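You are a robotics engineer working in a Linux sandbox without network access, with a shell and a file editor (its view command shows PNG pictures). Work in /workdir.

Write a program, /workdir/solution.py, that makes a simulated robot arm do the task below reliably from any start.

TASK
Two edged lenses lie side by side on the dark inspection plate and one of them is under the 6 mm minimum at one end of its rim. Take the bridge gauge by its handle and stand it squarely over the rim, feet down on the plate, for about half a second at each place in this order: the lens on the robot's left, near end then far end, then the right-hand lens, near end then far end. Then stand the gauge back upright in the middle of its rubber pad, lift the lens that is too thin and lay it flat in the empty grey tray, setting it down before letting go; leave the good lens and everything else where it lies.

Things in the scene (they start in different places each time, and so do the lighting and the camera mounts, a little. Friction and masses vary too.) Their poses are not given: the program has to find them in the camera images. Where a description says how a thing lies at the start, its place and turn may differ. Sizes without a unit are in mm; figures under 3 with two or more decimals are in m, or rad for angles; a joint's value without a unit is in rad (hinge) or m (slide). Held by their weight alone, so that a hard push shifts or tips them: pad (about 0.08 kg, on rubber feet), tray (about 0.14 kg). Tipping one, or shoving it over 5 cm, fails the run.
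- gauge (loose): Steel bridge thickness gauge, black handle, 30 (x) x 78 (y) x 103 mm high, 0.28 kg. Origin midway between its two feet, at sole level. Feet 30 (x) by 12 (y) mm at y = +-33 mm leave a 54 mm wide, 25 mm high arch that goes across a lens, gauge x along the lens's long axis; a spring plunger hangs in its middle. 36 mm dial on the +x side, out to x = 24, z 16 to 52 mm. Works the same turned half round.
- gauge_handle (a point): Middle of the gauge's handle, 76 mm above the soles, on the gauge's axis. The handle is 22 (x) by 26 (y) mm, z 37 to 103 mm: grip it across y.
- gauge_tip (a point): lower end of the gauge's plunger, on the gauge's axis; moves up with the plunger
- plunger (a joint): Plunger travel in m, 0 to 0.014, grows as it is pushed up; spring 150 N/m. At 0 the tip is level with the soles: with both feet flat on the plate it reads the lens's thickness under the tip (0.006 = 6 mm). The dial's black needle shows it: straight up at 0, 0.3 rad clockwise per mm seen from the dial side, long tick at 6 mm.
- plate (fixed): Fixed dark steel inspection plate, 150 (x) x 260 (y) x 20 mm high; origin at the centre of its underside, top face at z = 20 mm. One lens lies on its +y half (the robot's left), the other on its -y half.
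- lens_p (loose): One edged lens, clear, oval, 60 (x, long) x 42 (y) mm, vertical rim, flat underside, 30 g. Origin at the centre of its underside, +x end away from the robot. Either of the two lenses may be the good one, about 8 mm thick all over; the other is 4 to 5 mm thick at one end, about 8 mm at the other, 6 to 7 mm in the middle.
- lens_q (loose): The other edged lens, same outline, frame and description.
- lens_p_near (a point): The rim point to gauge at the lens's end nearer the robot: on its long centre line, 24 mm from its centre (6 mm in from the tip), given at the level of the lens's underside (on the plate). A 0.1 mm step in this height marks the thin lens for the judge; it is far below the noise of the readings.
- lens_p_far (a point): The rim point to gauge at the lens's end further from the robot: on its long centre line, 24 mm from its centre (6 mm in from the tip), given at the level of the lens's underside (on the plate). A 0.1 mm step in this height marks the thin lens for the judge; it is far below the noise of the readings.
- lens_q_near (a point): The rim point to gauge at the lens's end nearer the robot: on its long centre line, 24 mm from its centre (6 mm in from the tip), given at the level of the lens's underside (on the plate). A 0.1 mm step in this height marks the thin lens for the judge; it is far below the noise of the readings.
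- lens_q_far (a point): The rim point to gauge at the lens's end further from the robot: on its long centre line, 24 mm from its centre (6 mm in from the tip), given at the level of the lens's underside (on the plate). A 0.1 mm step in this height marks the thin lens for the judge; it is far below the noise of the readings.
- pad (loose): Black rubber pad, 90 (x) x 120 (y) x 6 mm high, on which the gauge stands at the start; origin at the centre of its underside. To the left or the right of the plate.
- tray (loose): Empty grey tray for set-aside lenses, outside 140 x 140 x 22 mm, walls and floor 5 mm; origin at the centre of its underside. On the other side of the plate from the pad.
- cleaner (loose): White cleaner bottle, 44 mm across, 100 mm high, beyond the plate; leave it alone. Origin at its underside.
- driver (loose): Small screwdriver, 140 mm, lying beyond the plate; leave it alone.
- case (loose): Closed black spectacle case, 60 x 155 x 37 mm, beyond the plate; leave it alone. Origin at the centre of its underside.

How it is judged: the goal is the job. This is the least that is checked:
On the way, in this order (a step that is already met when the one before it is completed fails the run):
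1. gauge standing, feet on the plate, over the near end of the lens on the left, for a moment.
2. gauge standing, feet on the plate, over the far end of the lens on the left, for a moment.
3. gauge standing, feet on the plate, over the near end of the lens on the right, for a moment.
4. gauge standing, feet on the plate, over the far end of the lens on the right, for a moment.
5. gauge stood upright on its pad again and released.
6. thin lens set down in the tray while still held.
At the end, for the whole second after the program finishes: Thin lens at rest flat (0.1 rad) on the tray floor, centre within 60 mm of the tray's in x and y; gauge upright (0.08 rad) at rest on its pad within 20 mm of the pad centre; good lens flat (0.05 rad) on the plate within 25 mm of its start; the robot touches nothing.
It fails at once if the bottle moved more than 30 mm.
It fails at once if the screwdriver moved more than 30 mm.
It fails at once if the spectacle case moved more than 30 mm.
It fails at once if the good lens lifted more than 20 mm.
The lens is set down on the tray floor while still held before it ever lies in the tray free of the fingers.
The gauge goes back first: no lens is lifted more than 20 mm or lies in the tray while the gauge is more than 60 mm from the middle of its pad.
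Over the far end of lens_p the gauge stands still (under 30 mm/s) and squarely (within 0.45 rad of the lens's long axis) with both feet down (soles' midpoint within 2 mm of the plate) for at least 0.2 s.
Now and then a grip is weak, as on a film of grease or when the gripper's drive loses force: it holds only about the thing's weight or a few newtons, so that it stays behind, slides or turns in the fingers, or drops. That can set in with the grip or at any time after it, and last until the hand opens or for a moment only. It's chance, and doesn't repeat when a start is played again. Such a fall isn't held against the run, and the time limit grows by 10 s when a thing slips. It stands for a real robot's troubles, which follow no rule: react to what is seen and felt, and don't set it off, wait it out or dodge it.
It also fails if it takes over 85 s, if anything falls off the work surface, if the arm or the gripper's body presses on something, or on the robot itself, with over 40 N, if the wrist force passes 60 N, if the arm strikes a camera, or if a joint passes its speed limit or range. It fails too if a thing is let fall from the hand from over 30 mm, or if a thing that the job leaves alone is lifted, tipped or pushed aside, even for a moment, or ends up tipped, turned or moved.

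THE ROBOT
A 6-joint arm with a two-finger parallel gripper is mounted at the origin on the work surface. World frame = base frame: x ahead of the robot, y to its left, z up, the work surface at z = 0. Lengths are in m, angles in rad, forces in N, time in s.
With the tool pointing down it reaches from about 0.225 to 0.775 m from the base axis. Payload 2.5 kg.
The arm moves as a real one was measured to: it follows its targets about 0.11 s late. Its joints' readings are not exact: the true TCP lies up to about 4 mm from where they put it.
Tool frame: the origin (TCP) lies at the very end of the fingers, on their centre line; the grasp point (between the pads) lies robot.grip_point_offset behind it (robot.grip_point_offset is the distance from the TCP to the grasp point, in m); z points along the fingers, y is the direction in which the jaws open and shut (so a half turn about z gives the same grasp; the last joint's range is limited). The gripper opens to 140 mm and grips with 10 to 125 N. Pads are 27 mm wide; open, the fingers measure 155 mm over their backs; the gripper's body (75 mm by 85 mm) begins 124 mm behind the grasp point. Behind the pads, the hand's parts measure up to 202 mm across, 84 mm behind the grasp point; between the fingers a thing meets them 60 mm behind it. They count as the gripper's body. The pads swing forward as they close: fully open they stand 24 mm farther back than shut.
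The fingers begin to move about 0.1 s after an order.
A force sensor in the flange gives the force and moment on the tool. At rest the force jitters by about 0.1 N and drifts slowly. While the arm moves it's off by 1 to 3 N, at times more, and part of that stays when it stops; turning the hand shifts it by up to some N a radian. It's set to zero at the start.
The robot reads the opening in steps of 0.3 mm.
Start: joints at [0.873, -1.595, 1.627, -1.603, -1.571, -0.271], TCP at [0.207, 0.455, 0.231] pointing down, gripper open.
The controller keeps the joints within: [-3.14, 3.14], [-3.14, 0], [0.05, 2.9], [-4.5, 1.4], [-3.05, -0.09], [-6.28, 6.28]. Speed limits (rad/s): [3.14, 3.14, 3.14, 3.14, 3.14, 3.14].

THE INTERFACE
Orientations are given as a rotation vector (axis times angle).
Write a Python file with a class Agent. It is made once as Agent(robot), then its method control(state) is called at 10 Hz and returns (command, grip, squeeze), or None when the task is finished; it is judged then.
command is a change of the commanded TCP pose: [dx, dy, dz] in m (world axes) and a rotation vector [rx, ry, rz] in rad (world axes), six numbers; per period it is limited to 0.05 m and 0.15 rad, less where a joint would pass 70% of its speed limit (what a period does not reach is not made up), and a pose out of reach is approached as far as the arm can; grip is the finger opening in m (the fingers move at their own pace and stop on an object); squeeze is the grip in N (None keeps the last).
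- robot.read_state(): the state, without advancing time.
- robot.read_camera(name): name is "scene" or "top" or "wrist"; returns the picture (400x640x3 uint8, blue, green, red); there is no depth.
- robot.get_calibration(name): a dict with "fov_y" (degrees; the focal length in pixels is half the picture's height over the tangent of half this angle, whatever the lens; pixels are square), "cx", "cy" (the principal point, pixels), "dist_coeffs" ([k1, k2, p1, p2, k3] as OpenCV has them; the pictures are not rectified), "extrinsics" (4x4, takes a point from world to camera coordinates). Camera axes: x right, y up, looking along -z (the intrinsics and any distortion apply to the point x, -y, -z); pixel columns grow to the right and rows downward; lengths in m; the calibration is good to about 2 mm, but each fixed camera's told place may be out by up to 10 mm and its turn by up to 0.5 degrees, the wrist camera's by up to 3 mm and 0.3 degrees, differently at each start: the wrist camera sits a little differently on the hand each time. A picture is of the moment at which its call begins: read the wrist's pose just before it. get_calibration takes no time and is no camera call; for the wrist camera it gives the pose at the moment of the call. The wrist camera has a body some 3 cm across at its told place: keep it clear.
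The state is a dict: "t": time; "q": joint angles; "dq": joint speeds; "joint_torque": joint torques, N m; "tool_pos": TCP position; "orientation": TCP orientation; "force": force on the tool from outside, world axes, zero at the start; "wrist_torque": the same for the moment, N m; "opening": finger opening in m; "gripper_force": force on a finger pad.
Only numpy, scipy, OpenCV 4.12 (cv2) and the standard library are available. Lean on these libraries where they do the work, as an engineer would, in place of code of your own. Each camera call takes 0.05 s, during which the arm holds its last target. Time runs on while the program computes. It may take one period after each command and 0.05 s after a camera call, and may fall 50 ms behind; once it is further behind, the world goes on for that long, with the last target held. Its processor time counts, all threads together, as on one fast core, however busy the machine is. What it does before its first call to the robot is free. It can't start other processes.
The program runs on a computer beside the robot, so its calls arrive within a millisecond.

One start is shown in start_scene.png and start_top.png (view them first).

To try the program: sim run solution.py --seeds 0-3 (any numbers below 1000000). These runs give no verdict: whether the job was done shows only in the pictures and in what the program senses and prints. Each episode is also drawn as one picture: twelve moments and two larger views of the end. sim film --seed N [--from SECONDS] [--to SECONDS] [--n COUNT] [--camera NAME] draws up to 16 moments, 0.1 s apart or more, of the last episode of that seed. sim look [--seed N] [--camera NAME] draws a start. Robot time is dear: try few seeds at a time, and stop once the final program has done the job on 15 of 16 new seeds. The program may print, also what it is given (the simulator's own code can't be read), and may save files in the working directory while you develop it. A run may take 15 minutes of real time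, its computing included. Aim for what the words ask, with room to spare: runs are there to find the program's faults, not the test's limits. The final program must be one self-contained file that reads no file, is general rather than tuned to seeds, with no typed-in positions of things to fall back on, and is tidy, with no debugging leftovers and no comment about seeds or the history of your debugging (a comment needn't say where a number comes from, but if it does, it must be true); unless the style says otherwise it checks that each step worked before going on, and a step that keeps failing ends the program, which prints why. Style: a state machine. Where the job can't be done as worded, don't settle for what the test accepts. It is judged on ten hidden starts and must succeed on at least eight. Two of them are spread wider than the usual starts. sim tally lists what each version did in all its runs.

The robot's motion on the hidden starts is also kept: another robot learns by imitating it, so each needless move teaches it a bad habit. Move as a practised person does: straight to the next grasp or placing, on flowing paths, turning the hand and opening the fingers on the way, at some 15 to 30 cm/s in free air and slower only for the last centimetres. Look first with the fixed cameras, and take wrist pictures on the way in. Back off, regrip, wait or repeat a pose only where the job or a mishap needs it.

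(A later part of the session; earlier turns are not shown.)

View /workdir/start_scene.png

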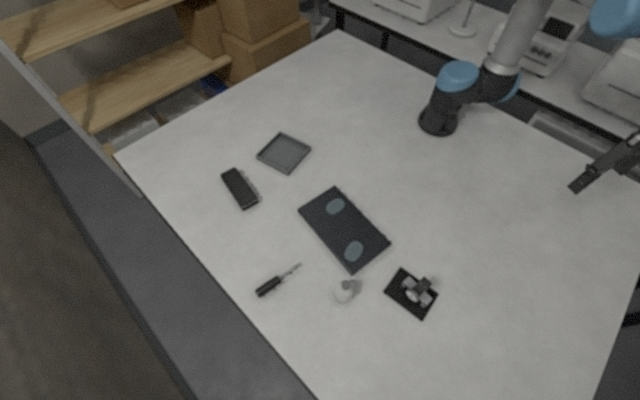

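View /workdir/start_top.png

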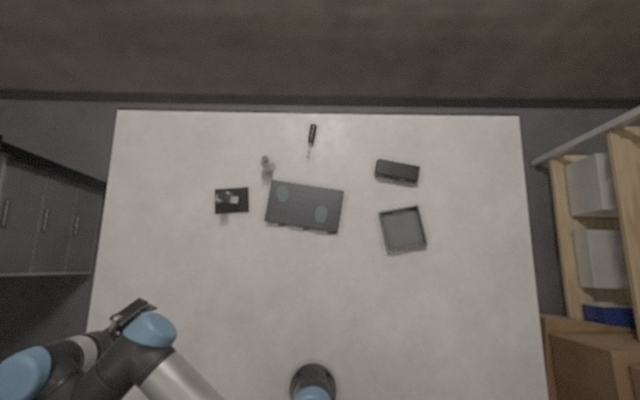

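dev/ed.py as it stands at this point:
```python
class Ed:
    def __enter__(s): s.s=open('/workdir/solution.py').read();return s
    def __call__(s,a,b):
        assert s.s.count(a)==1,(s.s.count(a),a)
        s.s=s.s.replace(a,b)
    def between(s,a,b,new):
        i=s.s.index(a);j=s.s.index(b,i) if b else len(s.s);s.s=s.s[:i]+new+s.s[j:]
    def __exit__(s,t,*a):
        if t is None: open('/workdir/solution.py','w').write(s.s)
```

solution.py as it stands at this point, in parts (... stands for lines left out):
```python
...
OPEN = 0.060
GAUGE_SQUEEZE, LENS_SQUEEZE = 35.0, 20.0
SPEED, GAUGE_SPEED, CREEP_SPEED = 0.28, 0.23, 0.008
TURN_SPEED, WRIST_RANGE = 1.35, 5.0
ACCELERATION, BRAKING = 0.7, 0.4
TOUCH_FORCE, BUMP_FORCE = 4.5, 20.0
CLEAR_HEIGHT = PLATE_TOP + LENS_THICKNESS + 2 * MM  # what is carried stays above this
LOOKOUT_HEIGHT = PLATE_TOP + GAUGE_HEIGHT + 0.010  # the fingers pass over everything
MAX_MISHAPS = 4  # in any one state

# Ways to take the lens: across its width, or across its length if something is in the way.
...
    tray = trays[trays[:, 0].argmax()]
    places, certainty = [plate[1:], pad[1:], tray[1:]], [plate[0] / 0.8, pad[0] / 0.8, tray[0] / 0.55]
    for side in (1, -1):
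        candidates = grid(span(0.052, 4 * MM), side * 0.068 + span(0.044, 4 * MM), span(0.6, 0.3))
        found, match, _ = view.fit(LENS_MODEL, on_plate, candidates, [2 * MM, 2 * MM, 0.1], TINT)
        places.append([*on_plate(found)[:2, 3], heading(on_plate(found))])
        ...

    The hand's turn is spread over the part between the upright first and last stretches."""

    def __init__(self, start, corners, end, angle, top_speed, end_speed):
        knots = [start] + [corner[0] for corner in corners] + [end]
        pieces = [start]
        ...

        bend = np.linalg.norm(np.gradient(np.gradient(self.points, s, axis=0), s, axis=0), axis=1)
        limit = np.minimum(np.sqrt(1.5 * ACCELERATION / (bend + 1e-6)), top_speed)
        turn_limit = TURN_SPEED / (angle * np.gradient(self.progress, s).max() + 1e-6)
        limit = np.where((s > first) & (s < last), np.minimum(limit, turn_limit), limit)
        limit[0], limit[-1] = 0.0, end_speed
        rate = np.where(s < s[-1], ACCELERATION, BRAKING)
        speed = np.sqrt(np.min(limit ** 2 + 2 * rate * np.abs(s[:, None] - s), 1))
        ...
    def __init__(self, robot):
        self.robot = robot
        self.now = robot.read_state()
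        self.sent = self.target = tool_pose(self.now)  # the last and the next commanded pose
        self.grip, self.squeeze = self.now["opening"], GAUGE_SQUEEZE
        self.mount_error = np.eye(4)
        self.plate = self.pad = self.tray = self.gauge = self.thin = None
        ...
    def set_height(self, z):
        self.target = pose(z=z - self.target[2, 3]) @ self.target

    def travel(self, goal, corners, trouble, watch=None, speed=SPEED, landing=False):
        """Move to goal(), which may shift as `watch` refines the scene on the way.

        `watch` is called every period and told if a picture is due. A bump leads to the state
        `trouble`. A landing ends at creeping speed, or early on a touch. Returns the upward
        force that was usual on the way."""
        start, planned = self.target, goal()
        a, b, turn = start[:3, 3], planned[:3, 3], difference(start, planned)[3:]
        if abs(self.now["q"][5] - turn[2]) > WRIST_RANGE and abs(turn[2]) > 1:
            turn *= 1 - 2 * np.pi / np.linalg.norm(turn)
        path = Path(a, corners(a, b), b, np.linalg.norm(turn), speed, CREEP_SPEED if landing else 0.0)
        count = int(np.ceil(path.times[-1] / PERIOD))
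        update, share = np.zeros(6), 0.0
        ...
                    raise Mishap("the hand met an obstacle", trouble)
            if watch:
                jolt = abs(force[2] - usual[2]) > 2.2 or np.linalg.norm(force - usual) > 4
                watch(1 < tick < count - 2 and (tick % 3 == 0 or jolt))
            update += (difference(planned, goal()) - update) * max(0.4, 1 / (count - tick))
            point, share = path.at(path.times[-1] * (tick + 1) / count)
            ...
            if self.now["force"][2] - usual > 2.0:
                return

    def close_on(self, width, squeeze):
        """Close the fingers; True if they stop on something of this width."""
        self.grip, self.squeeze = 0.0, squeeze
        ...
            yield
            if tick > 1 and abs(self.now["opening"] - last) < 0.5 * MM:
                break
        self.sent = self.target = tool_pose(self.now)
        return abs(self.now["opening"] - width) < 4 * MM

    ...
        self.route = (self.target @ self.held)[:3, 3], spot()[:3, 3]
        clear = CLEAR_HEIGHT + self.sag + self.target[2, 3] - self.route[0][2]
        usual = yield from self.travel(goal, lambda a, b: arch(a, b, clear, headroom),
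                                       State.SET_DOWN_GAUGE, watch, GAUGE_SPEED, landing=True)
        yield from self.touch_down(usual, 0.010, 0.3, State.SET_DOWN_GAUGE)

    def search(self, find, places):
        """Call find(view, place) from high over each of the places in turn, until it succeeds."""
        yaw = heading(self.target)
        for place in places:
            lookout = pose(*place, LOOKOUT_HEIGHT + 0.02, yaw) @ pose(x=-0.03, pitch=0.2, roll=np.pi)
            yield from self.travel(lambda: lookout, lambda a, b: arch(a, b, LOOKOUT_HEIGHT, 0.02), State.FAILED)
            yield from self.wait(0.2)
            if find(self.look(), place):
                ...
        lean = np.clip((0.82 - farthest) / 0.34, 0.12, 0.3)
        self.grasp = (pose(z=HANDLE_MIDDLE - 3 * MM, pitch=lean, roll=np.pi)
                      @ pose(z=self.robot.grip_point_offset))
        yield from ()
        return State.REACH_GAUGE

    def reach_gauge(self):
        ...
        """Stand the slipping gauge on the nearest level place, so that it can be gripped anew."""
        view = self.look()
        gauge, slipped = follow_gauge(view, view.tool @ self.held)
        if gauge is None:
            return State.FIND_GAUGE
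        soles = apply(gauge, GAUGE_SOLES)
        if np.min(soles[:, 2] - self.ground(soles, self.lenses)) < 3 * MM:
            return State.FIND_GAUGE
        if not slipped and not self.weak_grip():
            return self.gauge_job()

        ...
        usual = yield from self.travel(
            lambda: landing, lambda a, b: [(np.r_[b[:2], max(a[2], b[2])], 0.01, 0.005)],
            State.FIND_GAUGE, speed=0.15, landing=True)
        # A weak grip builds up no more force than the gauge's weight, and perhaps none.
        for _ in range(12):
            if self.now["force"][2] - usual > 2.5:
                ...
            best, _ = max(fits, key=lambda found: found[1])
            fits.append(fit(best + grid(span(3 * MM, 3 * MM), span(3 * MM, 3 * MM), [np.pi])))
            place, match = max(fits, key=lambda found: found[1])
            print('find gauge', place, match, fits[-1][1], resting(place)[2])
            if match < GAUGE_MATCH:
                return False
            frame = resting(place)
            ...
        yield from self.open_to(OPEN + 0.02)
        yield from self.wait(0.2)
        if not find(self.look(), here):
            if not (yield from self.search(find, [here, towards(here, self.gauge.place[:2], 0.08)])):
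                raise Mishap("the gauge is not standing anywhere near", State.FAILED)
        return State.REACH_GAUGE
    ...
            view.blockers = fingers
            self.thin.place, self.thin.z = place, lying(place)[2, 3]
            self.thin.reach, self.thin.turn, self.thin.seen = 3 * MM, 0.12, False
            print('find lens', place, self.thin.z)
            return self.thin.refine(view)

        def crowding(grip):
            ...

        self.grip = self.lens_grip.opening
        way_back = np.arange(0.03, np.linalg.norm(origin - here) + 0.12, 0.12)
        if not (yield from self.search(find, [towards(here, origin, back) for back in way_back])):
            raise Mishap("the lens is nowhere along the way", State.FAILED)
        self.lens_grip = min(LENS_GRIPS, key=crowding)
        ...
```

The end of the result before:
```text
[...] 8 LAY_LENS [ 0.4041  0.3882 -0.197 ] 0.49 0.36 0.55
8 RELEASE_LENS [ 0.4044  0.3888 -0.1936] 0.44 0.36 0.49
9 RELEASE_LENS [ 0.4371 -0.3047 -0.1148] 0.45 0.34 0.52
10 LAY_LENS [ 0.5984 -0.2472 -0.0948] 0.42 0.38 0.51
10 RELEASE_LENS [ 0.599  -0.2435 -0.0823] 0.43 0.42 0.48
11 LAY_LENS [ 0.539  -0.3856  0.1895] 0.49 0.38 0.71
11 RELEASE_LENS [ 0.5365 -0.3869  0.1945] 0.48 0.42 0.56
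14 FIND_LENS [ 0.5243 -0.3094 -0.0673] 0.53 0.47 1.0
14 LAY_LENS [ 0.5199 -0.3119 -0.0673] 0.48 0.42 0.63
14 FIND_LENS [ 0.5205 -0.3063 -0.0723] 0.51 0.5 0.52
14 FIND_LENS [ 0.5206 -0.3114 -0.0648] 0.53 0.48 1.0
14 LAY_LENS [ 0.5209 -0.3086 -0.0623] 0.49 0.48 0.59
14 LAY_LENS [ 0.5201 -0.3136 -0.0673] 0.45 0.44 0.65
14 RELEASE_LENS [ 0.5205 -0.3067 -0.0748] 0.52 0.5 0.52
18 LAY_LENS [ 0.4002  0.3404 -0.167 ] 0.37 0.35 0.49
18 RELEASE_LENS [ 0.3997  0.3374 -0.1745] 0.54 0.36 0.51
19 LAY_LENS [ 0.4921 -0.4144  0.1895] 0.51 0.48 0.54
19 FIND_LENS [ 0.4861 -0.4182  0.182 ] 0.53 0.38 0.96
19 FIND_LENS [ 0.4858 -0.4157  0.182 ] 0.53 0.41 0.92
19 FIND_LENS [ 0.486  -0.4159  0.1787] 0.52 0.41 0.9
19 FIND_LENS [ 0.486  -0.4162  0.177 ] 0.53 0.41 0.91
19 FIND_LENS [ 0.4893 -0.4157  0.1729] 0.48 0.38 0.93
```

```bash
cd /workdir; cat > dev/edit.py <<'E'
from ed import Ed
with Ed() as rep:
    rep("TURN_SPEED, WRIST_RANGE = 1.35, 5.0","TURN_SPEED, WRIST_SPEED, WRIST_RANGE = 1.35, 1.7, 5.0")
    rep("def __init__(self, start, corners, end, angle, top_speed, end_speed):","def __init__(self, start, corners, end, turn, top_speed, end_speed):")
    rep('''        turn_limit = TURN_SPEED / (angle * np.gradient(self.progress, s).max() + 1e-6)
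        limit = np.where((s > first) & (s < last), np.minimum(limit, turn_limit), limit)
''','''        turn_rate = np.gradient(self.progress, s)
        base_rate = np.gradient(np.arctan2(self.points[:, 1], self.points[:, 0]), s)
        slowness = max(np.linalg.norm(turn) * turn_rate.max() / TURN_SPEED,
                       np.abs(turn[2] * turn_rate - base_rate).max() / WRIST_SPEED, 1e-6)
        limit = np.where((s > first) & (s < last), np.minimum(limit, 1 / slowness), limit)
''')
    rep("b, np.linalg.norm(turn), speed,","b, turn, speed,")
    rep("speed=SPEED, landing=False):","speed=SPEED, landing=False, alert=False):")
    rep('''        `watch` is called every period and told if a picture is due. A bump leads to the state
        `trouble`. A landing ends at creeping speed, or early on a touch. Returns the upward
        force that was usual on the way."""''','''        `watch` is called every period and told if a picture is due: every third period and,
        if `alert`, on any jolt. A bump leads to the state `trouble`. A landing ends at creeping
        speed, or early on a touch. Returns the upward force that was usual on the way."""''')
    rep("(tick % 3 == 0 or jolt)","(tick % 3 == 0 or alert and jolt)")
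    rep("watch, GAUGE_SPEED, landing=True)","watch, GAUGE_SPEED, landing=True, alert=True)")
    rep('''        self.sent = self.target = tool_pose(self.now)
        return abs''','''        lost = difference(self.target, tool_pose(self.now))
        if np.linalg.norm(lost[:3]) > MM or np.linalg.norm(lost[3:]) > 0.01:
            self.sent = self.target = tool_pose(self.now)  # the arm did not follow all commands
        return abs''')
    rep('''    def close_on(self''','''    def lower_gauge(self, usual, depth, speed):
        """Go down until the gauge's weight is off the hand: a weak grip builds up no more."""
        for _ in range(round(depth / speed / PERIOD)):
            if self.now["force"][2] - usual > 2.5:
                break
            self.set_height(self.target[2, 3] - speed * PERIOD)
            yield
        self.set_height(self.now["tool_pos"][2])

    def close_on(self''')
    rep.between("        # A weak grip builds up no more force than","        return State.FIND_GAUGE\n\n    def find_gauge","        yield from self.lower_gauge(usual, 0.010, CREEP_SPEED)\n")
    rep('''        if gauge is None:
            return State.FIND_GAUGE
''','''        if gauge is None:
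            if self.now["opening"] > HANDLE_WIDTH / 2:
                height = (view.tool @ self.held)[2, 3]
                yield from self.lower_gauge(self.now["force"][2], height, 2 * CREEP_SPEED)
            return State.FIND_GAUGE
''')
    rep('''    def search(self, find, places):
        """Call find(view, place) from high over each of the places in turn, until it succeeds."""''','''    def search(self, find, places, clear):
        """Call find(view, place) from over each of the places in turn, until it succeeds."""''')
    rep("LOOKOUT_HEIGHT + 0.02, yaw","clear + 0.02, yaw")
    rep("arch(a, b, LOOKOUT_HEIGHT, 0.02)","arch(a, b, clear, 0.02)")
    rep("LOOKOUT_HEIGHT = PLATE_TOP + GAUGE_HEIGHT + 0.010  # the fingers pass over everything\n","")
    rep('''            if not (yield from self.search(find, [here, towards(here, self.gauge.place[:2], 0.08)])):''','''            places = [here, towards(here, self.gauge.place[:2], 0.08)]
            if not (yield from self.search(find, places, PLATE_TOP + GAUGE_HEIGHT + 0.01)):''')
    rep("for back in way_back])):","for back in way_back], 0.09)):")
    rep("            print('find gauge', place, match, fits[-1][1], resting(place)[2])\n","")
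    rep("            print('find lens', place, self.thin.z)\n","")
    rep("span(0.044, 4 * MM), span(0.6, 0.3))","span(0.044, 4 * MM), span(0.9, 0.3))")
    rep("        yield from ()\n","        yield from ()  # a generator like every state, though nothing moves\n")
E
python3 dev/edit.py; cat solution.py; awk 'length>110' solution.py | wc -l
```

```text
"""Gauge two lenses at both ends, put the gauge back and set the thin lens aside.

The fixed cameras give the rough layout. Wrist pictures taken on the way refine it by
fitting edge models of the things, and also show the dial. Every set-down ends by touch.
The job is a state machine (class Agent): a state is a generator that yields once per
control period and returns the next state.
"""
import itertools
from collections import Counter, namedtuple
from enum import Enum, auto

import cv2
import numpy as np
from scipy.spatial.transform import Rotation

cv2.setNumThreads(1)

MM = 1e-3
PERIOD = 0.1
UP = np.array([0.0, 0.0, 1.0])

# The things.
PLATE_SIZE, PLATE_TOP = (0.150, 0.260), 0.020
PAD_SIZE, PAD_TOP = (0.090, 0.120), 0.006
TRAY_SIZE, TRAY_INSIDE, TRAY_TOP, TRAY_FLOOR = (0.140, 0.140), (0.130, 0.130), 0.022, 0.005
LENS_SIZE, LENS_THICKNESS = (0.060, 0.042), 0.008
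RIM_OFFSET = 0.024
MIN_THICKNESS = 0.006
HANDLE_WIDTH, HANDLE_MIDDLE, GAUGE_HEIGHT, FOOT_OFFSET = 0.026, 0.076, 0.103, 0.033
DIAL_BACK, DIAL_FACE, DIAL_HEIGHT, DIAL_RADIUS = 0.014, 0.023, 0.034, 0.0175
NEEDLE_GAIN = 0.3 / MM

# The hand and its motion.
FINGER_WIDTH, FINGER_THICKNESS = 0.027, 0.0075
OPEN = 0.060
GAUGE_SQUEEZE, LENS_SQUEEZE = 35.0, 20.0
SPEED, GAUGE_SPEED, CREEP_SPEED = 0.28, 0.23, 0.008
TURN_SPEED, WRIST_SPEED, WRIST_RANGE = 1.35, 1.7, 5.0
ACCELERATION, BRAKING = 0.7, 0.4
TOUCH_FORCE, BUMP_FORCE = 4.5, 20.0
CLEAR_HEIGHT = PLATE_TOP + LENS_THICKNESS + 2 * MM  # what is carried stays above this
MAX_MISHAPS = 4  # in any one state

# Ways to take the lens: across its width, or across its length if something is in the way.
LensGrip = namedtuple("LensGrip", "turn width opening")
LENS_GRIPS = LensGrip(0.0, LENS_SIZE[1], OPEN), LensGrip(np.pi / 2, LENS_SIZE[0], 0.076)

# Colour mixes (blue, green, red) in which edges are looked for.
BRIGHTNESS = (0.2, 0.5, 0.3)
TINT = (1.0, 2.3, -3.0)
GAUGE_MATCH = 0.3  # the least match at which the gauge counts as seen
NEEDLE_CONTRAST = 0.15
SLIP_SLIDE, SLIP_TURN = 6 * MM, 0.055  # a gauge that moves more in the fingers is gripped anew


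# ---------------------------------------------------------------- geometry

def pose(x=0.0, y=0.0, z=0.0, yaw=0.0, pitch=0.0, roll=0.0):
    """A 4x4 transform, or a stack of them if given arrays."""
    x, y, z, yaw, pitch, roll = np.broadcast_arrays(x, y, z, yaw, pitch, roll)
    out = np.zeros(x.shape + (4, 4))
    out[..., :3, :3] = Rotation.from_euler("ZYX", np.stack([yaw, pitch, roll], -1)).as_matrix()
    out[..., :, 3] = np.stack([x, y, z, np.ones(x.shape)], -1)
    return out


def apply(transform, points):
    return points @ transform[:3, :3].T + transform[:3, 3]


def difference(start, end):
    """The shift and the rotation vector, in world axes, that lead from start to end."""
    turn = Rotation.from_matrix(end[:3, :3] @ start[:3, :3].T).as_rotvec()
    return np.r_[end[:3, 3] - start[:3, 3], turn]


def displaced(start, change):
    out = start.copy()
    out[:3, 3] += change[:3]
    out[:3, :3] = Rotation.from_rotvec(change[3:]).as_matrix() @ start[:3, :3]
    return out


def tool_pose(state):
    return displaced(np.eye(4), np.r_[state["tool_pos"], state["orientation"]])


def heading(transform):
    """The direction in which a frame's x axis points, seen from above."""
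    return np.arctan2(transform[1, 0], transform[0, 0])


def level(places):
    """Frames for places (x, y, yaw) in a level plane."""
    return pose(places[..., 0], places[..., 1], 0.0, places[..., 2])


def grid(*axes):
    return np.stack(np.meshgrid(*axes, indexing="ij"), -1).reshape(-1, len(axes))


def span(reach, step):
    count = int(np.ceil(reach / step))
    return np.arange(-count, count + 1) * step


# ---------------------------------------------------------------- edge models
# An edge model has one row per sample: its place (3), the edge's direction (3) and a
# sign: 1 or -1 if the picture is known to be brighter on the right or left, else 0.

def box(x0, x1, y0, y1, z0, z1):
    """An axis-aligned box given in mm."""
    return np.array([[x0, y0, z0], [x1, y1, z1]]) * MM


def hidden(eye, points, boxes):
    """Which of the points the boxes hide from the eye."""
    ray = points - eye
    t = (np.asarray(boxes)[:, :, None, :] - eye) / np.where(np.abs(ray) < 1e-9, 1e-9, ray)
    enter, leave = t.min(1).max(2), t.max(1).min(2)
    return ((enter < np.minimum(leave, 1.0) - 0.002) & (leave > 0)).any(0)


def line_edges(a, b, step, sign=0):
    a, b = np.array(a), np.array(b)
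    length = np.linalg.norm(b - a)
    count = max(2, round(length / step))
    points = a + (b - a) * ((np.arange(count) + 0.5) / count)[:, None]
    return np.c_[points, np.tile((b - a) / length, (count, 1)), np.full(count, sign)]


def box_edges(solid, step):
    pairs = itertools.combinations(grid(*solid.T), 2)
    return np.vstack([line_edges(a, b, step) for a, b in pairs if np.sum(a != b) == 1])


def dial_edges(x, first, last, count):
    a = np.linspace(first, last, count)
    zero = np.zeros(count)
    return np.c_[zero + x, DIAL_RADIUS * np.sin(a), DIAL_HEIGHT + DIAL_RADIUS * np.cos(a),
                 zero, np.cos(a), -np.sin(a), zero]


GAUGE_PARTS = [box(-10.5, 10.5, -12.5, 12.5, 37, 102), box(-12, 12, -38.5, 38.5, 25, 37),
               box(-15, 15, 27, 39, 0, 25), box(-15, 15, -39, -27, 0, 25)]
GAUGE_SOLID = GAUGE_PARTS + [box(14.5, 22.5, -w, w, 34 - h, 34 + h)
                             for w, h in ((16, 5), (12, 12), (5, 16))]
GAUGE_EDGES = np.vstack([box_edges(part, 4 * MM) for part in GAUGE_PARTS]
                        + [dial_edges(DIAL_FACE, 1.5, 2 * np.pi - 1.5, 32),
                           dial_edges(DIAL_BACK, -1.4, 1.4, 16)])
GAUGE_SOLES = grid([-15, 0, 15], [-39, -27, 27, 39], [0]) * MM


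def gauge_model(eye):
    return GAUGE_EDGES[~hidden(eye, GAUGE_EDGES[:, :3], GAUGE_SOLID)]


def outline_model(edges, bottom, top):
    """The silhouette of a slab whose anticlockwise outline is given at z = 0."""
    def model(eye):
        outward = np.cross(edges[:, 3:6], UP)
        faces_eye = np.sum((eye - edges[:, :3]) * outward, 1) > 0
        out = edges.copy()
        out[:, 2] = np.where(faces_eye, bottom, top)
        return out
    return model


def rectangle_edges(size, z, sign):
    corners = np.array([[1, 1, 0], [-1, 1, 0], [-1, -1, 0], [1, -1, 0]]) * [*size, 0] / 2 + z * UP
    return np.vstack([line_edges(a, b, sum(size) / 40, sign) for a, b in zip(corners, np.roll(corners, -1, 0))])


def tray_model(eye):
    """Both edges of the tray's rim."""
    return np.vstack([rectangle_edges(size, TRAY_TOP - TRAY_FLOOR, 0) for size in (TRAY_SIZE, TRAY_INSIDE)])


def lens_model():
    """A superellipse, more tinted than what it lies on."""
    a = np.linspace(0, 2 * np.pi, 96, endpoint=False)
    way = np.c_[np.cos(a), np.sin(a), 0 * a]
    radius = np.sum(np.abs(2 * way[:, :2] / LENS_SIZE) ** 2.5, 1) ** (-1 / 2.5)
    points = way * radius[:, None]
    along = np.roll(points, -1, 0) - np.roll(points, 1, 0)
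    along /= np.linalg.norm(along, axis=1, keepdims=True)
    return outline_model(np.c_[points, along, -np.ones(len(a))], 0.0, 7 * MM)


PLATE_MODEL = outline_model(rectangle_edges(PLATE_SIZE, 0.0, 1), -PLATE_TOP, 0.0)
PAD_MODEL = outline_model(rectangle_edges(PAD_SIZE, 0.0, 1), -PAD_TOP, 0.0)
LENS_MODEL = lens_model()


def fingertip_edges(opening):
    """The outline of both wide-open pads as the wrist camera sees it, in the tool frame."""
    corners = np.array([[13.2, 6.2, -54], [13.2, 6.2, -24], [13.2, 0.6, -24],
                        [-13.2, 0.6, -24], [-13.2, 0.6, -54]]) * MM + [0, opening / 2, 0]
    return np.vstack([line_edges(a * [1, side, 1], b * [1, side, 1], 1.5 * MM)
                      for side in (1, -1) for a, b in zip(corners, corners[1:])])


def finger_boxes(opening):
    """Generous boxes round the pads and their links, in the tool frame."""
    gap = opening / MM / 2
    one = [box(-15, 15, gap - 0.5, gap + 9, -70, 1), box(-21, 21, gap - 1, gap + 26, -110, -44),
           box(-21, 21, 0, gap + 60, -170, -78)]
    return one + [part * [1, -1, 1] for part in one]


# ---------------------------------------------------------------- pictures

class View:
    """One picture with its camera model; `correction` moves world points before projection."""

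    def __init__(self, image, calibration, correction=np.eye(4)):
        self.image = image
        self.to_camera = np.asarray(calibration["extrinsics"]) @ correction
        self.eye = np.linalg.inv(self.to_camera)[:3, 3]
        self.focal = float(image.shape[0] / 2 / np.tan(np.radians(calibration["fov_y"]) / 2))
        self.centre = float(calibration["cx"]), float(calibration["cy"])
        self.distortion = [float(k) for k in calibration["dist_coeffs"]]
        self.tool = None  # the hand's pose, for a wrist picture
        self.blockers = []  # (frame, boxes) of what stands in the way
        self.gradients = {}
        self.weight = np.ones(image.shape[:2], np.float32)

    def project(self, points, frames=np.eye(4)):
        """Pixel columns and rows of points given in one frame, or in each of a stack."""
        matrices = (self.to_camera @ frames).astype(np.float32)
        columns = np.vstack([points.T, np.ones(len(points))]).astype(np.float32)
        right, up, back = (matrices[..., row, :] @ columns for row in range(3))
        scale = 1 / np.minimum(back, -1e-3)
        x, y = -right * scale, up * scale
        k1, k2, _, _, k3 = self.distortion  # the lenses' distortion is radial only
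        r2 = np.minimum(x * x + y * y, 3.0)
        gain = self.focal * (1 + r2 * (k1 + r2 * (k2 + r2 * k3)))
        return self.centre[0] + gain * x, self.centre[1] + gain * y

    def sample(self, points, frame=np.eye(4)):
        """Brightness at a 2-D array of points."""
        u, v = (c.reshape(points.shape[:2]) for c in self.project(points.reshape(-1, 3), frame))
        grey = cv2.cvtColor(self.image, cv2.COLOR_BGR2GRAY).astype(np.float32)
        return cv2.remap(grey, u, v, cv2.INTER_LINEAR, borderMode=cv2.BORDER_REPLICATE)

    def visible(self, model, frame):
        """The model's edges that can be seen when it is at `frame`, and their share."""
        edges = model(apply(np.linalg.inv(frame), self.eye))
        u, v = self.project(edges[:, :3], frame)
        height, width = self.image.shape[:2]
        seen = (u > 4) & (u < width - 5) & (v > 4) & (v < height - 5)
        for where, boxes in self.blockers:
            into = np.linalg.inv(where)
            seen &= ~hidden(apply(into, self.eye), apply(into @ frame, edges[:, :3]), boxes)
        return edges[seen], seen.mean()

    def ignore(self, model, frame, width):
        """Leave the outline of a thing already found out of later fits."""
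        edges = model(apply(np.linalg.inv(frame), self.eye))
        outline = np.stack(self.project(edges[:, :3], frame), 1).round().astype(np.int32)
        cv2.polylines(self.weight, [outline], True, 0.0, width)
        self.gradients.clear()

    def gradient(self, blur, mix):
        if (blur, mix) not in self.gradients:
            weights = np.array([mix]) * 12 * blur / self.image[::8, ::8].mean()
            plane = cv2.transform(self.image.astype(np.float32), weights)
            plane = cv2.GaussianBlur(plane, (0, 0), blur)
            self.gradients[blur, mix] = [cv2.Sobel(plane, -1, *d) * self.weight for d in ((1, 0), (0, 1))]
        return self.gradients[blur, mix]

    def match(self, edges, frames, blur, mix=BRIGHTNESS):
        """For each frame, how well the picture's edges agree with the model's (at most 1)."""
        u, v = self.project(edges[:, :3], frames)
        ahead_u, ahead_v = self.project(edges[:, :3] + MM * edges[:, 3:6], frames)
        du, dv = ahead_u - u, ahead_v - v
        length = np.sqrt(du * du + dv * dv) + 1e-6
        gu, gv = (cv2.remap(g, u, v, cv2.INTER_LINEAR) for g in self.gradient(blur, mix))
        across = (gv * du - gu * dv) / length
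        along = np.abs(gu * du + gv * dv) / length
        sign = edges[:, 6].astype(np.float32)
        across = np.where(sign == 0, np.abs(across), across * sign)
        agreement = (across - 0.5 * along) / (np.abs(across) + along + 4.0)
        return np.sum(agreement * length, 1) / np.sum(length, 1)

    def fit(self, model, place, candidates, steps, mix=BRIGHTNESS, blur=1.0):
        """Fit a model whose frame is place(parameters): rank the candidate parameters on a
        blurred picture and climb from the best. Returns parameters, match, visible share."""
        middle = candidates[len(candidates) // 2]
        edges, share = self.visible(model, place(middle))
        if len(edges) < 16:
            return middle, 0.0, share
        sparse = edges[::max(1, len(edges) // 48)]
        rough = np.concatenate([self.match(sparse, place(part), 2 * blur, mix)
                                for part in np.array_split(candidates, len(candidates) // 500 + 1)])
        results = [(middle, 0.0, share)]
        for _ in range(3):
            start = candidates[rough.argmax()]
            rough[np.all(np.abs(candidates - start) < 7 * np.array(steps), 1)] -= 1
            edges, share = self.visible(model, place(start))
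            if len(edges) >= 16:
                best = climb(lambda p: self.match(edges, place(p), blur, mix), start, steps)
                results.append((*best, share))
        return max(results, key=lambda result: result[1])


def climb(merit, start, steps):
    """Pattern search for a maximum; `merit` rates a whole batch of parameters at once."""
    moves = grid(*[(0, -1, 1)] * len(start))
    best, scale = start, 1.0
    for _ in range(20):
        trials = best + moves * scale * steps
        merits = merit(trials)
        best = trials[merits.argmax()]
        if merits.argmax() == 0:
            scale /= 2
            if scale < 0.1:
                break
    return best, float(merits.max())


class Thing:
    """Something that rests on a surface, and how well its place (x, y, yaw) is known."""

    def __init__(self, model, place, z, reach, turn, mix=BRIGHTNESS, least=0.3):
        self.model, self.mix, self.least = model, mix, least
        self.place, self.z, self.roll = np.array(place, float), z, 0.0
        self.reach, self.turn = reach, turn
        self.seen = False

    def frame(self, place=None):
        x, y, yaw = (self.place if place is None else place).T
        return pose(x, y, self.z, yaw, roll=self.roll)

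    def covers(self, points, size):
        local = (points[..., :2] - self.place[:2]) @ self.frame()[:2, :2]
        return np.all(np.abs(local) < np.divide(size, 2), -1)

    def refine(self, view):
        """Look for the thing near where it is believed to be; True if it was found."""
        need = 0.5 if self.seen else 0.65
        if view.visible(self.model, self.frame())[1] < need:
            return False
        shifts = span(self.reach, 3 * MM)
        candidates = self.place + grid(shifts, shifts, span(self.turn, 0.12))
        place, match, share = view.fit(self.model, self.frame, candidates, [MM, MM, 0.02], self.mix)
< truncated lines 347-801 >
...          if find(self.look(), place):
                return True
        return False

    # ------------------------------------------------------------ states

    def survey(self):
        self.calibrate_mount()
        views = [View(self.robot.read_camera(name), self.robot.get_calibration(name))
                 for name in ("top", "scene")]
        certainty, places = find_layout(views[0])
        if certainty < 1:
            certainty, places = max((certainty, places), find_layout(views[1]), key=lambda found: found[0])
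        if certainty < 0.6:
            raise Mishap("the plate, lenses, pad and tray were not all found", State.SURVEY)
        plate, pad, tray, *lenses = places
        gauge = level(pad) @ level(find_gauge_on_pad(views, pad))
        self.plate = Thing(PLATE_MODEL, plate, PLATE_TOP, 0.021, 0.0)
        self.pad = Thing(PAD_MODEL, pad, PAD_TOP, 0.030, 0.12)
        self.tray = Thing(tray_model, tray, TRAY_FLOOR, 0.024, 0.12, least=0.25)
        self.gauge = Thing(gauge_model, [*gauge[:2, 3], heading(gauge)], PAD_TOP, 0.030, 0.6, least=GAUGE_MATCH)
        self.lenses = [Thing(LENS_MODEL, lens, PLATE_TOP, 0.021, 0.24, TINT) for lens in lenses]

        # The hand leans to the dial's side, as far as its reach allows, for its camera to read it.
        farthest = max(np.hypot(*pad[:2]), *(np.hypot(*lens[:2]) + RIM_OFFSET for lens in lenses))
        lean = np.clip((0.82 - farthest) / 0.34, 0.12, 0.3)
        self.grasp = (pose(z=HANDLE_MIDDLE - 3 * MM, pitch=lean, roll=np.pi)
                      @ pose(z=self.robot.grip_point_offset))
        yield from ()  # a generator like every state, though nothing moves
        return State.REACH_GAUGE

    def reach_gauge(self):
        clear = self.gauge.z + GAUGE_HEIGHT + 8 * MM

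        def watch(picture_due):
            if not self.gauge.seen and self.target[2, 3] < clear + 0.01:
                raise Mishap("the gauge was not seen on the way in", State.FIND_GAUGE)
            if picture_due and self.distance_to(self.gauge) < 0.2 and self.now["tool_pos"][2] > clear - 0.02:
                self.sight_pad_and_gauge(self.look())

        def corners(a, b):
            turn = difference(self.target, self.gauge.frame() @ self.grasp)[3:]
            astride = self.distance_to(self.gauge) < 0.016 and np.linalg.norm(turn) < 0.5 and a[2] < clear
            return [] if astride else arch(a, b, clear, 0.04)

        self.grip = OPEN
        yield from self.travel(lambda: self.gauge.frame() @ self.grasp, corners, State.FIND_GAUGE, watch)
        return State.GRIP_GAUGE

    def sight_pad_and_gauge(self, view):
        """The first sight of the pad shows the fixed camera's error, which all things share."""
        rough, first = self.pad.place[:2].copy(), not self.pad.seen
        if self.pad.refine(view) and first:
            for thing in (self.gauge, self.plate, self.tray, *self.lenses):
                if not thing.seen:
                    thing.place[:2] += self.pad.place[:2] - rough
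        if self.pad.seen:
            view.ignore(PAD_MODEL, self.pad.frame(), 9)
            self.gauge.refine(view)

    def grip_gauge(self):
        if not (yield from self.close_on(HANDLE_WIDTH, GAUGE_SQUEEZE)):
            raise Mishap("the fingers did not close on the handle", State.FIND_GAUGE)
        view = self.look()
        expected = view.tool @ np.linalg.inv(self.grasp)
        expected[2, 3] = self.gauge.z
        shift, match, _ = view.fit(gauge_model, lambda p: expected @ pose(*p.T),
                                   grid(span(6 * MM, MM), span(3 * MM, MM)), [0.5 * MM, 0.5 * MM])
        gauge = expected @ pose(*shift)
        _, contrast = read_needle(view, gauge)
        if match < GAUGE_MATCH or contrast < NEEDLE_CONTRAST:
            raise Mishap("the gauge and its dial are not seen between the fingers", State.FIND_GAUGE)
        self.held = np.linalg.inv(view.tool) @ gauge
        self.facing = pose(yaw=np.pi * (gauge[0, 0] < 0))
        self.sag = MM
        return self.gauge_job()

    def stand_gauge(self):
        index, far = divmod(len(self.readings), 2)
        things = self.lenses[index:] + ([] if self.plate.seen else [self.plate])
        yield from self.carry_gauge(self.gauging_spot, things, 0.007 if far else 0.012)
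        return State.READ_DIAL

    def read_dial(self):
        index, far = divmod(len(self.readings), 2)
        view, gauge = self.look_past_gauge(self.lenses[index:])
        thickness, contrast = read_needle(view, gauge)
        miss = difference(view.tool @ self.held, self.gauging_spot())
        if not self.lenses[index].seen or np.hypot(*miss[:2]) > 3 * MM or abs(miss[5]) > 0.2:
            raise Mishap("the gauge does not stand squarely over the rim", State.REVIEW_LENS)
        if contrast < NEEDLE_CONTRAST or not 2.5 * MM < thickness < 10 * MM:
            raise Mishap("the dial shows no lens under the plunger", State.REVIEW_LENS)
        self.report(f"{('left', 'right')[index]} lens, {('near', 'far')[far]} end: {thickness / MM:.1f} mm")
        self.readings.append(thickness)
        yield from self.wait(0.1)
        if len(self.readings) == 4:
            too_thin = np.reshape(self.readings, (2, 2)).min(1) < MIN_THICKNESS
            if too_thin.sum() != 1:
                self.readings.clear()
                raise Mishap("the readings do not single out one thin lens", State.STAND_GAUGE)
            self.thin = self.lenses[too_thin.argmax()]
        return self.gauge_job()

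    def park_gauge(self):
        yield from self.carry_gauge(lambda: self.pad.frame() @ self.facing, [self.pad], 0.012)
        return State.RELEASE_GAUGE

    def release_gauge(self):
        yield from self.open_to(OPEN)
        self.gauge.place = np.r_[self.pad.place[:2], heading(self.target)]
        self.gauge.z, self.gauge.roll = PAD_TOP, 0.0
        self.gauge.reach, self.gauge.turn = 9 * MM, 0.12
        if not self.gauge.refine(self.look()):
            raise Mishap("the gauge is not standing in the middle of its pad", State.FIND_GAUGE)
        return State.REACH_LENS

    def reach_lens(self):
        frame = self.thin.frame()
        turn = np.linalg.inv(frame) @ self.aligned(frame @ pose(yaw=self.lens_grip.turn))
        hazard = self.under_fingers(self.lens_grip).max()

        def goal():
            # Part open, the fingertips stand some 6 mm behind the TCP: this leaves 3 mm to creep.
            return self.thin.frame() @ turn @ pose(z=hazard - 3 * MM, roll=np.pi)

        def corners(a, b):
            if self.distance_to(self.gauge) > 0.02:
                return arch(a, b, CLEAR_HEIGHT + 5 * MM, max(0.02, a[2] - CLEAR_HEIGHT - 0.02))
            # Up off the gauge's handle, and level until both fingers are past it.
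            over = np.r_[a[:2], PAD_TOP + GAUGE_HEIGHT + 0.020]
            past = towards(over, np.r_[b[:2], over[2]], 0.075)
            return [(over, 0.015, 0.035), (past, 0.04, 0.04), (np.r_[b[:2], b[2] + 0.04], 0.04, 0.025)]

        def watch(picture_due):
            if picture_due and self.distance_to(self.thin) < 0.12:
                self.thin.refine(self.look())

        self.grip, self.thin.reach = self.lens_grip.opening, 0.015
        usual = yield from self.travel(goal, corners, State.FIND_LENS, watch, landing=True)
        yield from self.touch_down(usual, hazard + 0.016, 0.0, State.FIND_LENS)
        return State.GRIP_LENS

    def grip_lens(self):
        # The pads swing forward as they close: rise enough for them to end just off the surface.
        self.set_height(self.target[2, 3] + 0.075 * self.lens_grip.width)
        if not (yield from self.close_on(self.lens_grip.width, LENS_SQUEEZE)):
            self.missed_grips[self.lens_grip] += 1
            raise Mishap("the fingers did not close on the lens", State.FIND_LENS)
        self.held = np.linalg.inv(self.target) @ self.thin.frame()
        return State.LAY_LENS

    def lay_lens(self):
        above, yaw = self.target[2, 3] - (self.target @ self.held)[2, 3], heading(self.target)

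        def goal():
            return pose(*self.tray.place[:2], TRAY_FLOOR + above + 2 * MM, yaw, roll=np.pi)

        def watch(picture_due):
            if self.now["opening"] < self.lens_grip.width - 6 * MM:
                raise Mishap("the lens has left the fingers", State.FIND_LENS)
            if picture_due and 0.02 < self.distance_to(self.tray) < 0.15:
                self.tray.refine(self.look())

        usual = yield from self.travel(goal, lambda a, b: arch(a, b, CLEAR_HEIGHT + above, 0.016),
                                       State.LAY_LENS, watch, landing=True)
        yield from self.touch_down(usual, 0.030, 0.3, State.LAY_LENS)
        watch(False)
        return State.RELEASE_LENS

    def release_lens(self):
        yield from self.open_to(self.lens_grip.opening)
        laid = self.target @ self.held
        lens = Thing(LENS_MODEL, [*laid[:2, 3], heading(laid)], TRAY_FLOOR, 0.024, 0.48, TINT)
        away = pose(z=0.06) @ self.target
        yield from self.travel(lambda: away, lambda a, b: [], State.FAILED)
        if not lens.refine(self.look()):
            raise Mishap("the lens is not seen in the tray", State.FIND_LENS)
        self.report("the thin lens lies in the tray")
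        return State.DONE

    # ------------------------------------------------------------ states that mend

    def review_lens(self):
        """Draw the gauge back from the lens to see all of it afresh."""
        lens = self.lenses[len(self.readings) // 2]
        back = lens.frame() @ self.facing @ pose(x=-0.05, z=0.02) @ np.linalg.inv(self.held)
        yield from self.travel(lambda: back, lambda a, b: arch(a, b, b[2] - 8 * MM, 8 * MM),
                               State.SET_DOWN_GAUGE)
        yield from self.wait(0.2)
        lens.seen, lens.reach, lens.turn = False, 0.03, 0.6
        self.look_past_gauge([lens])
        if not lens.seen:
            raise Mishap("the lens is not seen", State.REVIEW_LENS)
        return State.STAND_GAUGE

    def set_down_gauge(self):
        """Stand the slipping gauge on the nearest level place, so that it can be gripped anew."""
        view = self.look()
        gauge, slipped = follow_gauge(view, view.tool @ self.held)
        if gauge is None:
            if self.now["opening"] > HANDLE_WIDTH / 2:
                height = (view.tool @ self.held)[2, 3]
                yield from self.lower_gauge(self.now["force"][2], height, 2 * CREEP_SPEED)
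            return State.FIND_GAUGE
        soles = apply(gauge, GAUGE_SOLES)
        if np.min(soles[:, 2] - self.ground(soles, self.lenses)) < 3 * MM:
            return State.FIND_GAUGE
        if not slipped and not self.weak_grip():
            return self.gauge_job()

        def cost(site):
            under_feet = self.ground(apply(site, GAUGE_SOLES * [1.3, 1.05, 1]), self.lenses)
            on_lens = any(lens.covers(site[:3, 3], LENS_SIZE) for lens in self.lenses)
            return np.linalg.norm(site[:2, 3] - gauge[:2, 3]) + 0.03 * on_lens + (np.ptp(under_feet) > 0)

        site = min((pose(*point[:2], 0.0, heading(gauge)) for point in np.linspace(*self.route, 80)), key=cost)
        site[2, 3] = self.ground(apply(site, GAUGE_SOLES), self.lenses).max()
        landing = pose(z=3 * MM) @ site @ np.linalg.inv(gauge) @ view.tool
        usual = yield from self.travel(
            lambda: landing, lambda a, b: [(np.r_[b[:2], max(a[2], b[2])], 0.01, 0.005)],
            State.FIND_GAUGE, speed=0.15, landing=True)
        yield from self.lower_gauge(usual, 0.010, CREEP_SPEED)
        return State.FIND_GAUGE

    def find_gauge(self):
        """Let go, and look for the gauge standing wherever it came down."""
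        here, yaw = self.target[:2, 3], heading(self.target)

        def resting(places):
            x, y, turn = places.T
            across = FOOT_OFFSET * np.stack([-np.sin(turn), np.cos(turn)], -1)
            left, right = (self.ground(places[..., :2] + side * across, self.lenses) for side in (1, -1))
            return pose(x, y, (left + right) / 2, turn, roll=np.arcsin((left - right) / (2 * FOOT_OFFSET)))

        def find(view, centre):
            def fit(candidates):
                place, match, share = view.fit(gauge_model, resting, candidates, [MM, MM, 0.03])
                return place, match * (share > 0.5)

            xs, ys = centre[:, None] + span(0.075, 3 * MM)
            fits = [fit(grid(xs, ys, [yaw + turn])) for turn in span(0.75, 0.25)]
            best, _ = max(fits, key=lambda found: found[1])
            fits.append(fit(best + grid(span(3 * MM, 3 * MM), span(3 * MM, 3 * MM), [np.pi])))
            place, match = max(fits, key=lambda found: found[1])
            if match < GAUGE_MATCH:
                return False
            frame = resting(place)
            self.gauge.place, self.gauge.z, self.gauge.roll = place, frame[2, 3], np.arcsin(frame[2, 1])
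            self.gauge.reach, self.gauge.turn, self.gauge.seen = 6 * MM, 0.12, True
            return True

        yield from self.open_to(OPEN + 0.02)
        yield from self.wait(0.2)
        if not find(self.look(), here):
            places = [here, towards(here, self.gauge.place[:2], 0.08)]
            if not (yield from self.search(find, places, PLATE_TOP + GAUGE_HEIGHT + 0.01)):
                raise Mishap("the gauge is not standing anywhere near", State.FAILED)
        return State.REACH_GAUGE

    def find_lens(self):
        """Look for the thin lens, going back along the way it was carried."""
        here, origin = self.target[:2, 3], self.thin.place[:2].copy()
        good = next(lens for lens in self.lenses if lens is not self.thin)

        def lying(places):
            return pose(z=self.ground(places)) @ level(places)

        def find(view, centre):
            for thing in (self.plate, self.tray):
                thing.refine(view)
            xs, ys = centre[:, None] + span(0.10, 3 * MM)
            candidates = grid(xs, ys, span(1.5, 0.3))
            candidates = candidates[np.linalg.norm(candidates[:, :2] - good.place[:2], axis=1) > 0.025]
            fingers, view.blockers = view.blockers, []
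            place, _, _ = view.fit(LENS_MODEL, lying, candidates, [MM, MM, 0.04], TINT)
            view.blockers = fingers
            self.thin.place, self.thin.z = place, lying(place)[2, 3]
            self.thin.reach, self.thin.turn, self.thin.seen = 3 * MM, 0.12, False
            return self.thin.refine(view)

        def crowding(grip):
            return self.missed_grips[grip], np.mean(self.under_fingers(grip) > 0)

        self.grip = self.lens_grip.opening
        way_back = np.arange(0.03, np.linalg.norm(origin - here) + 0.12, 0.12)
        if not (yield from self.search(find, [towards(here, origin, back) for back in way_back], 0.09)):
            raise Mishap("the lens is nowhere along the way", State.FAILED)
        self.lens_grip = min(LENS_GRIPS, key=crowding)
        return State.REACH_LENS
3
```

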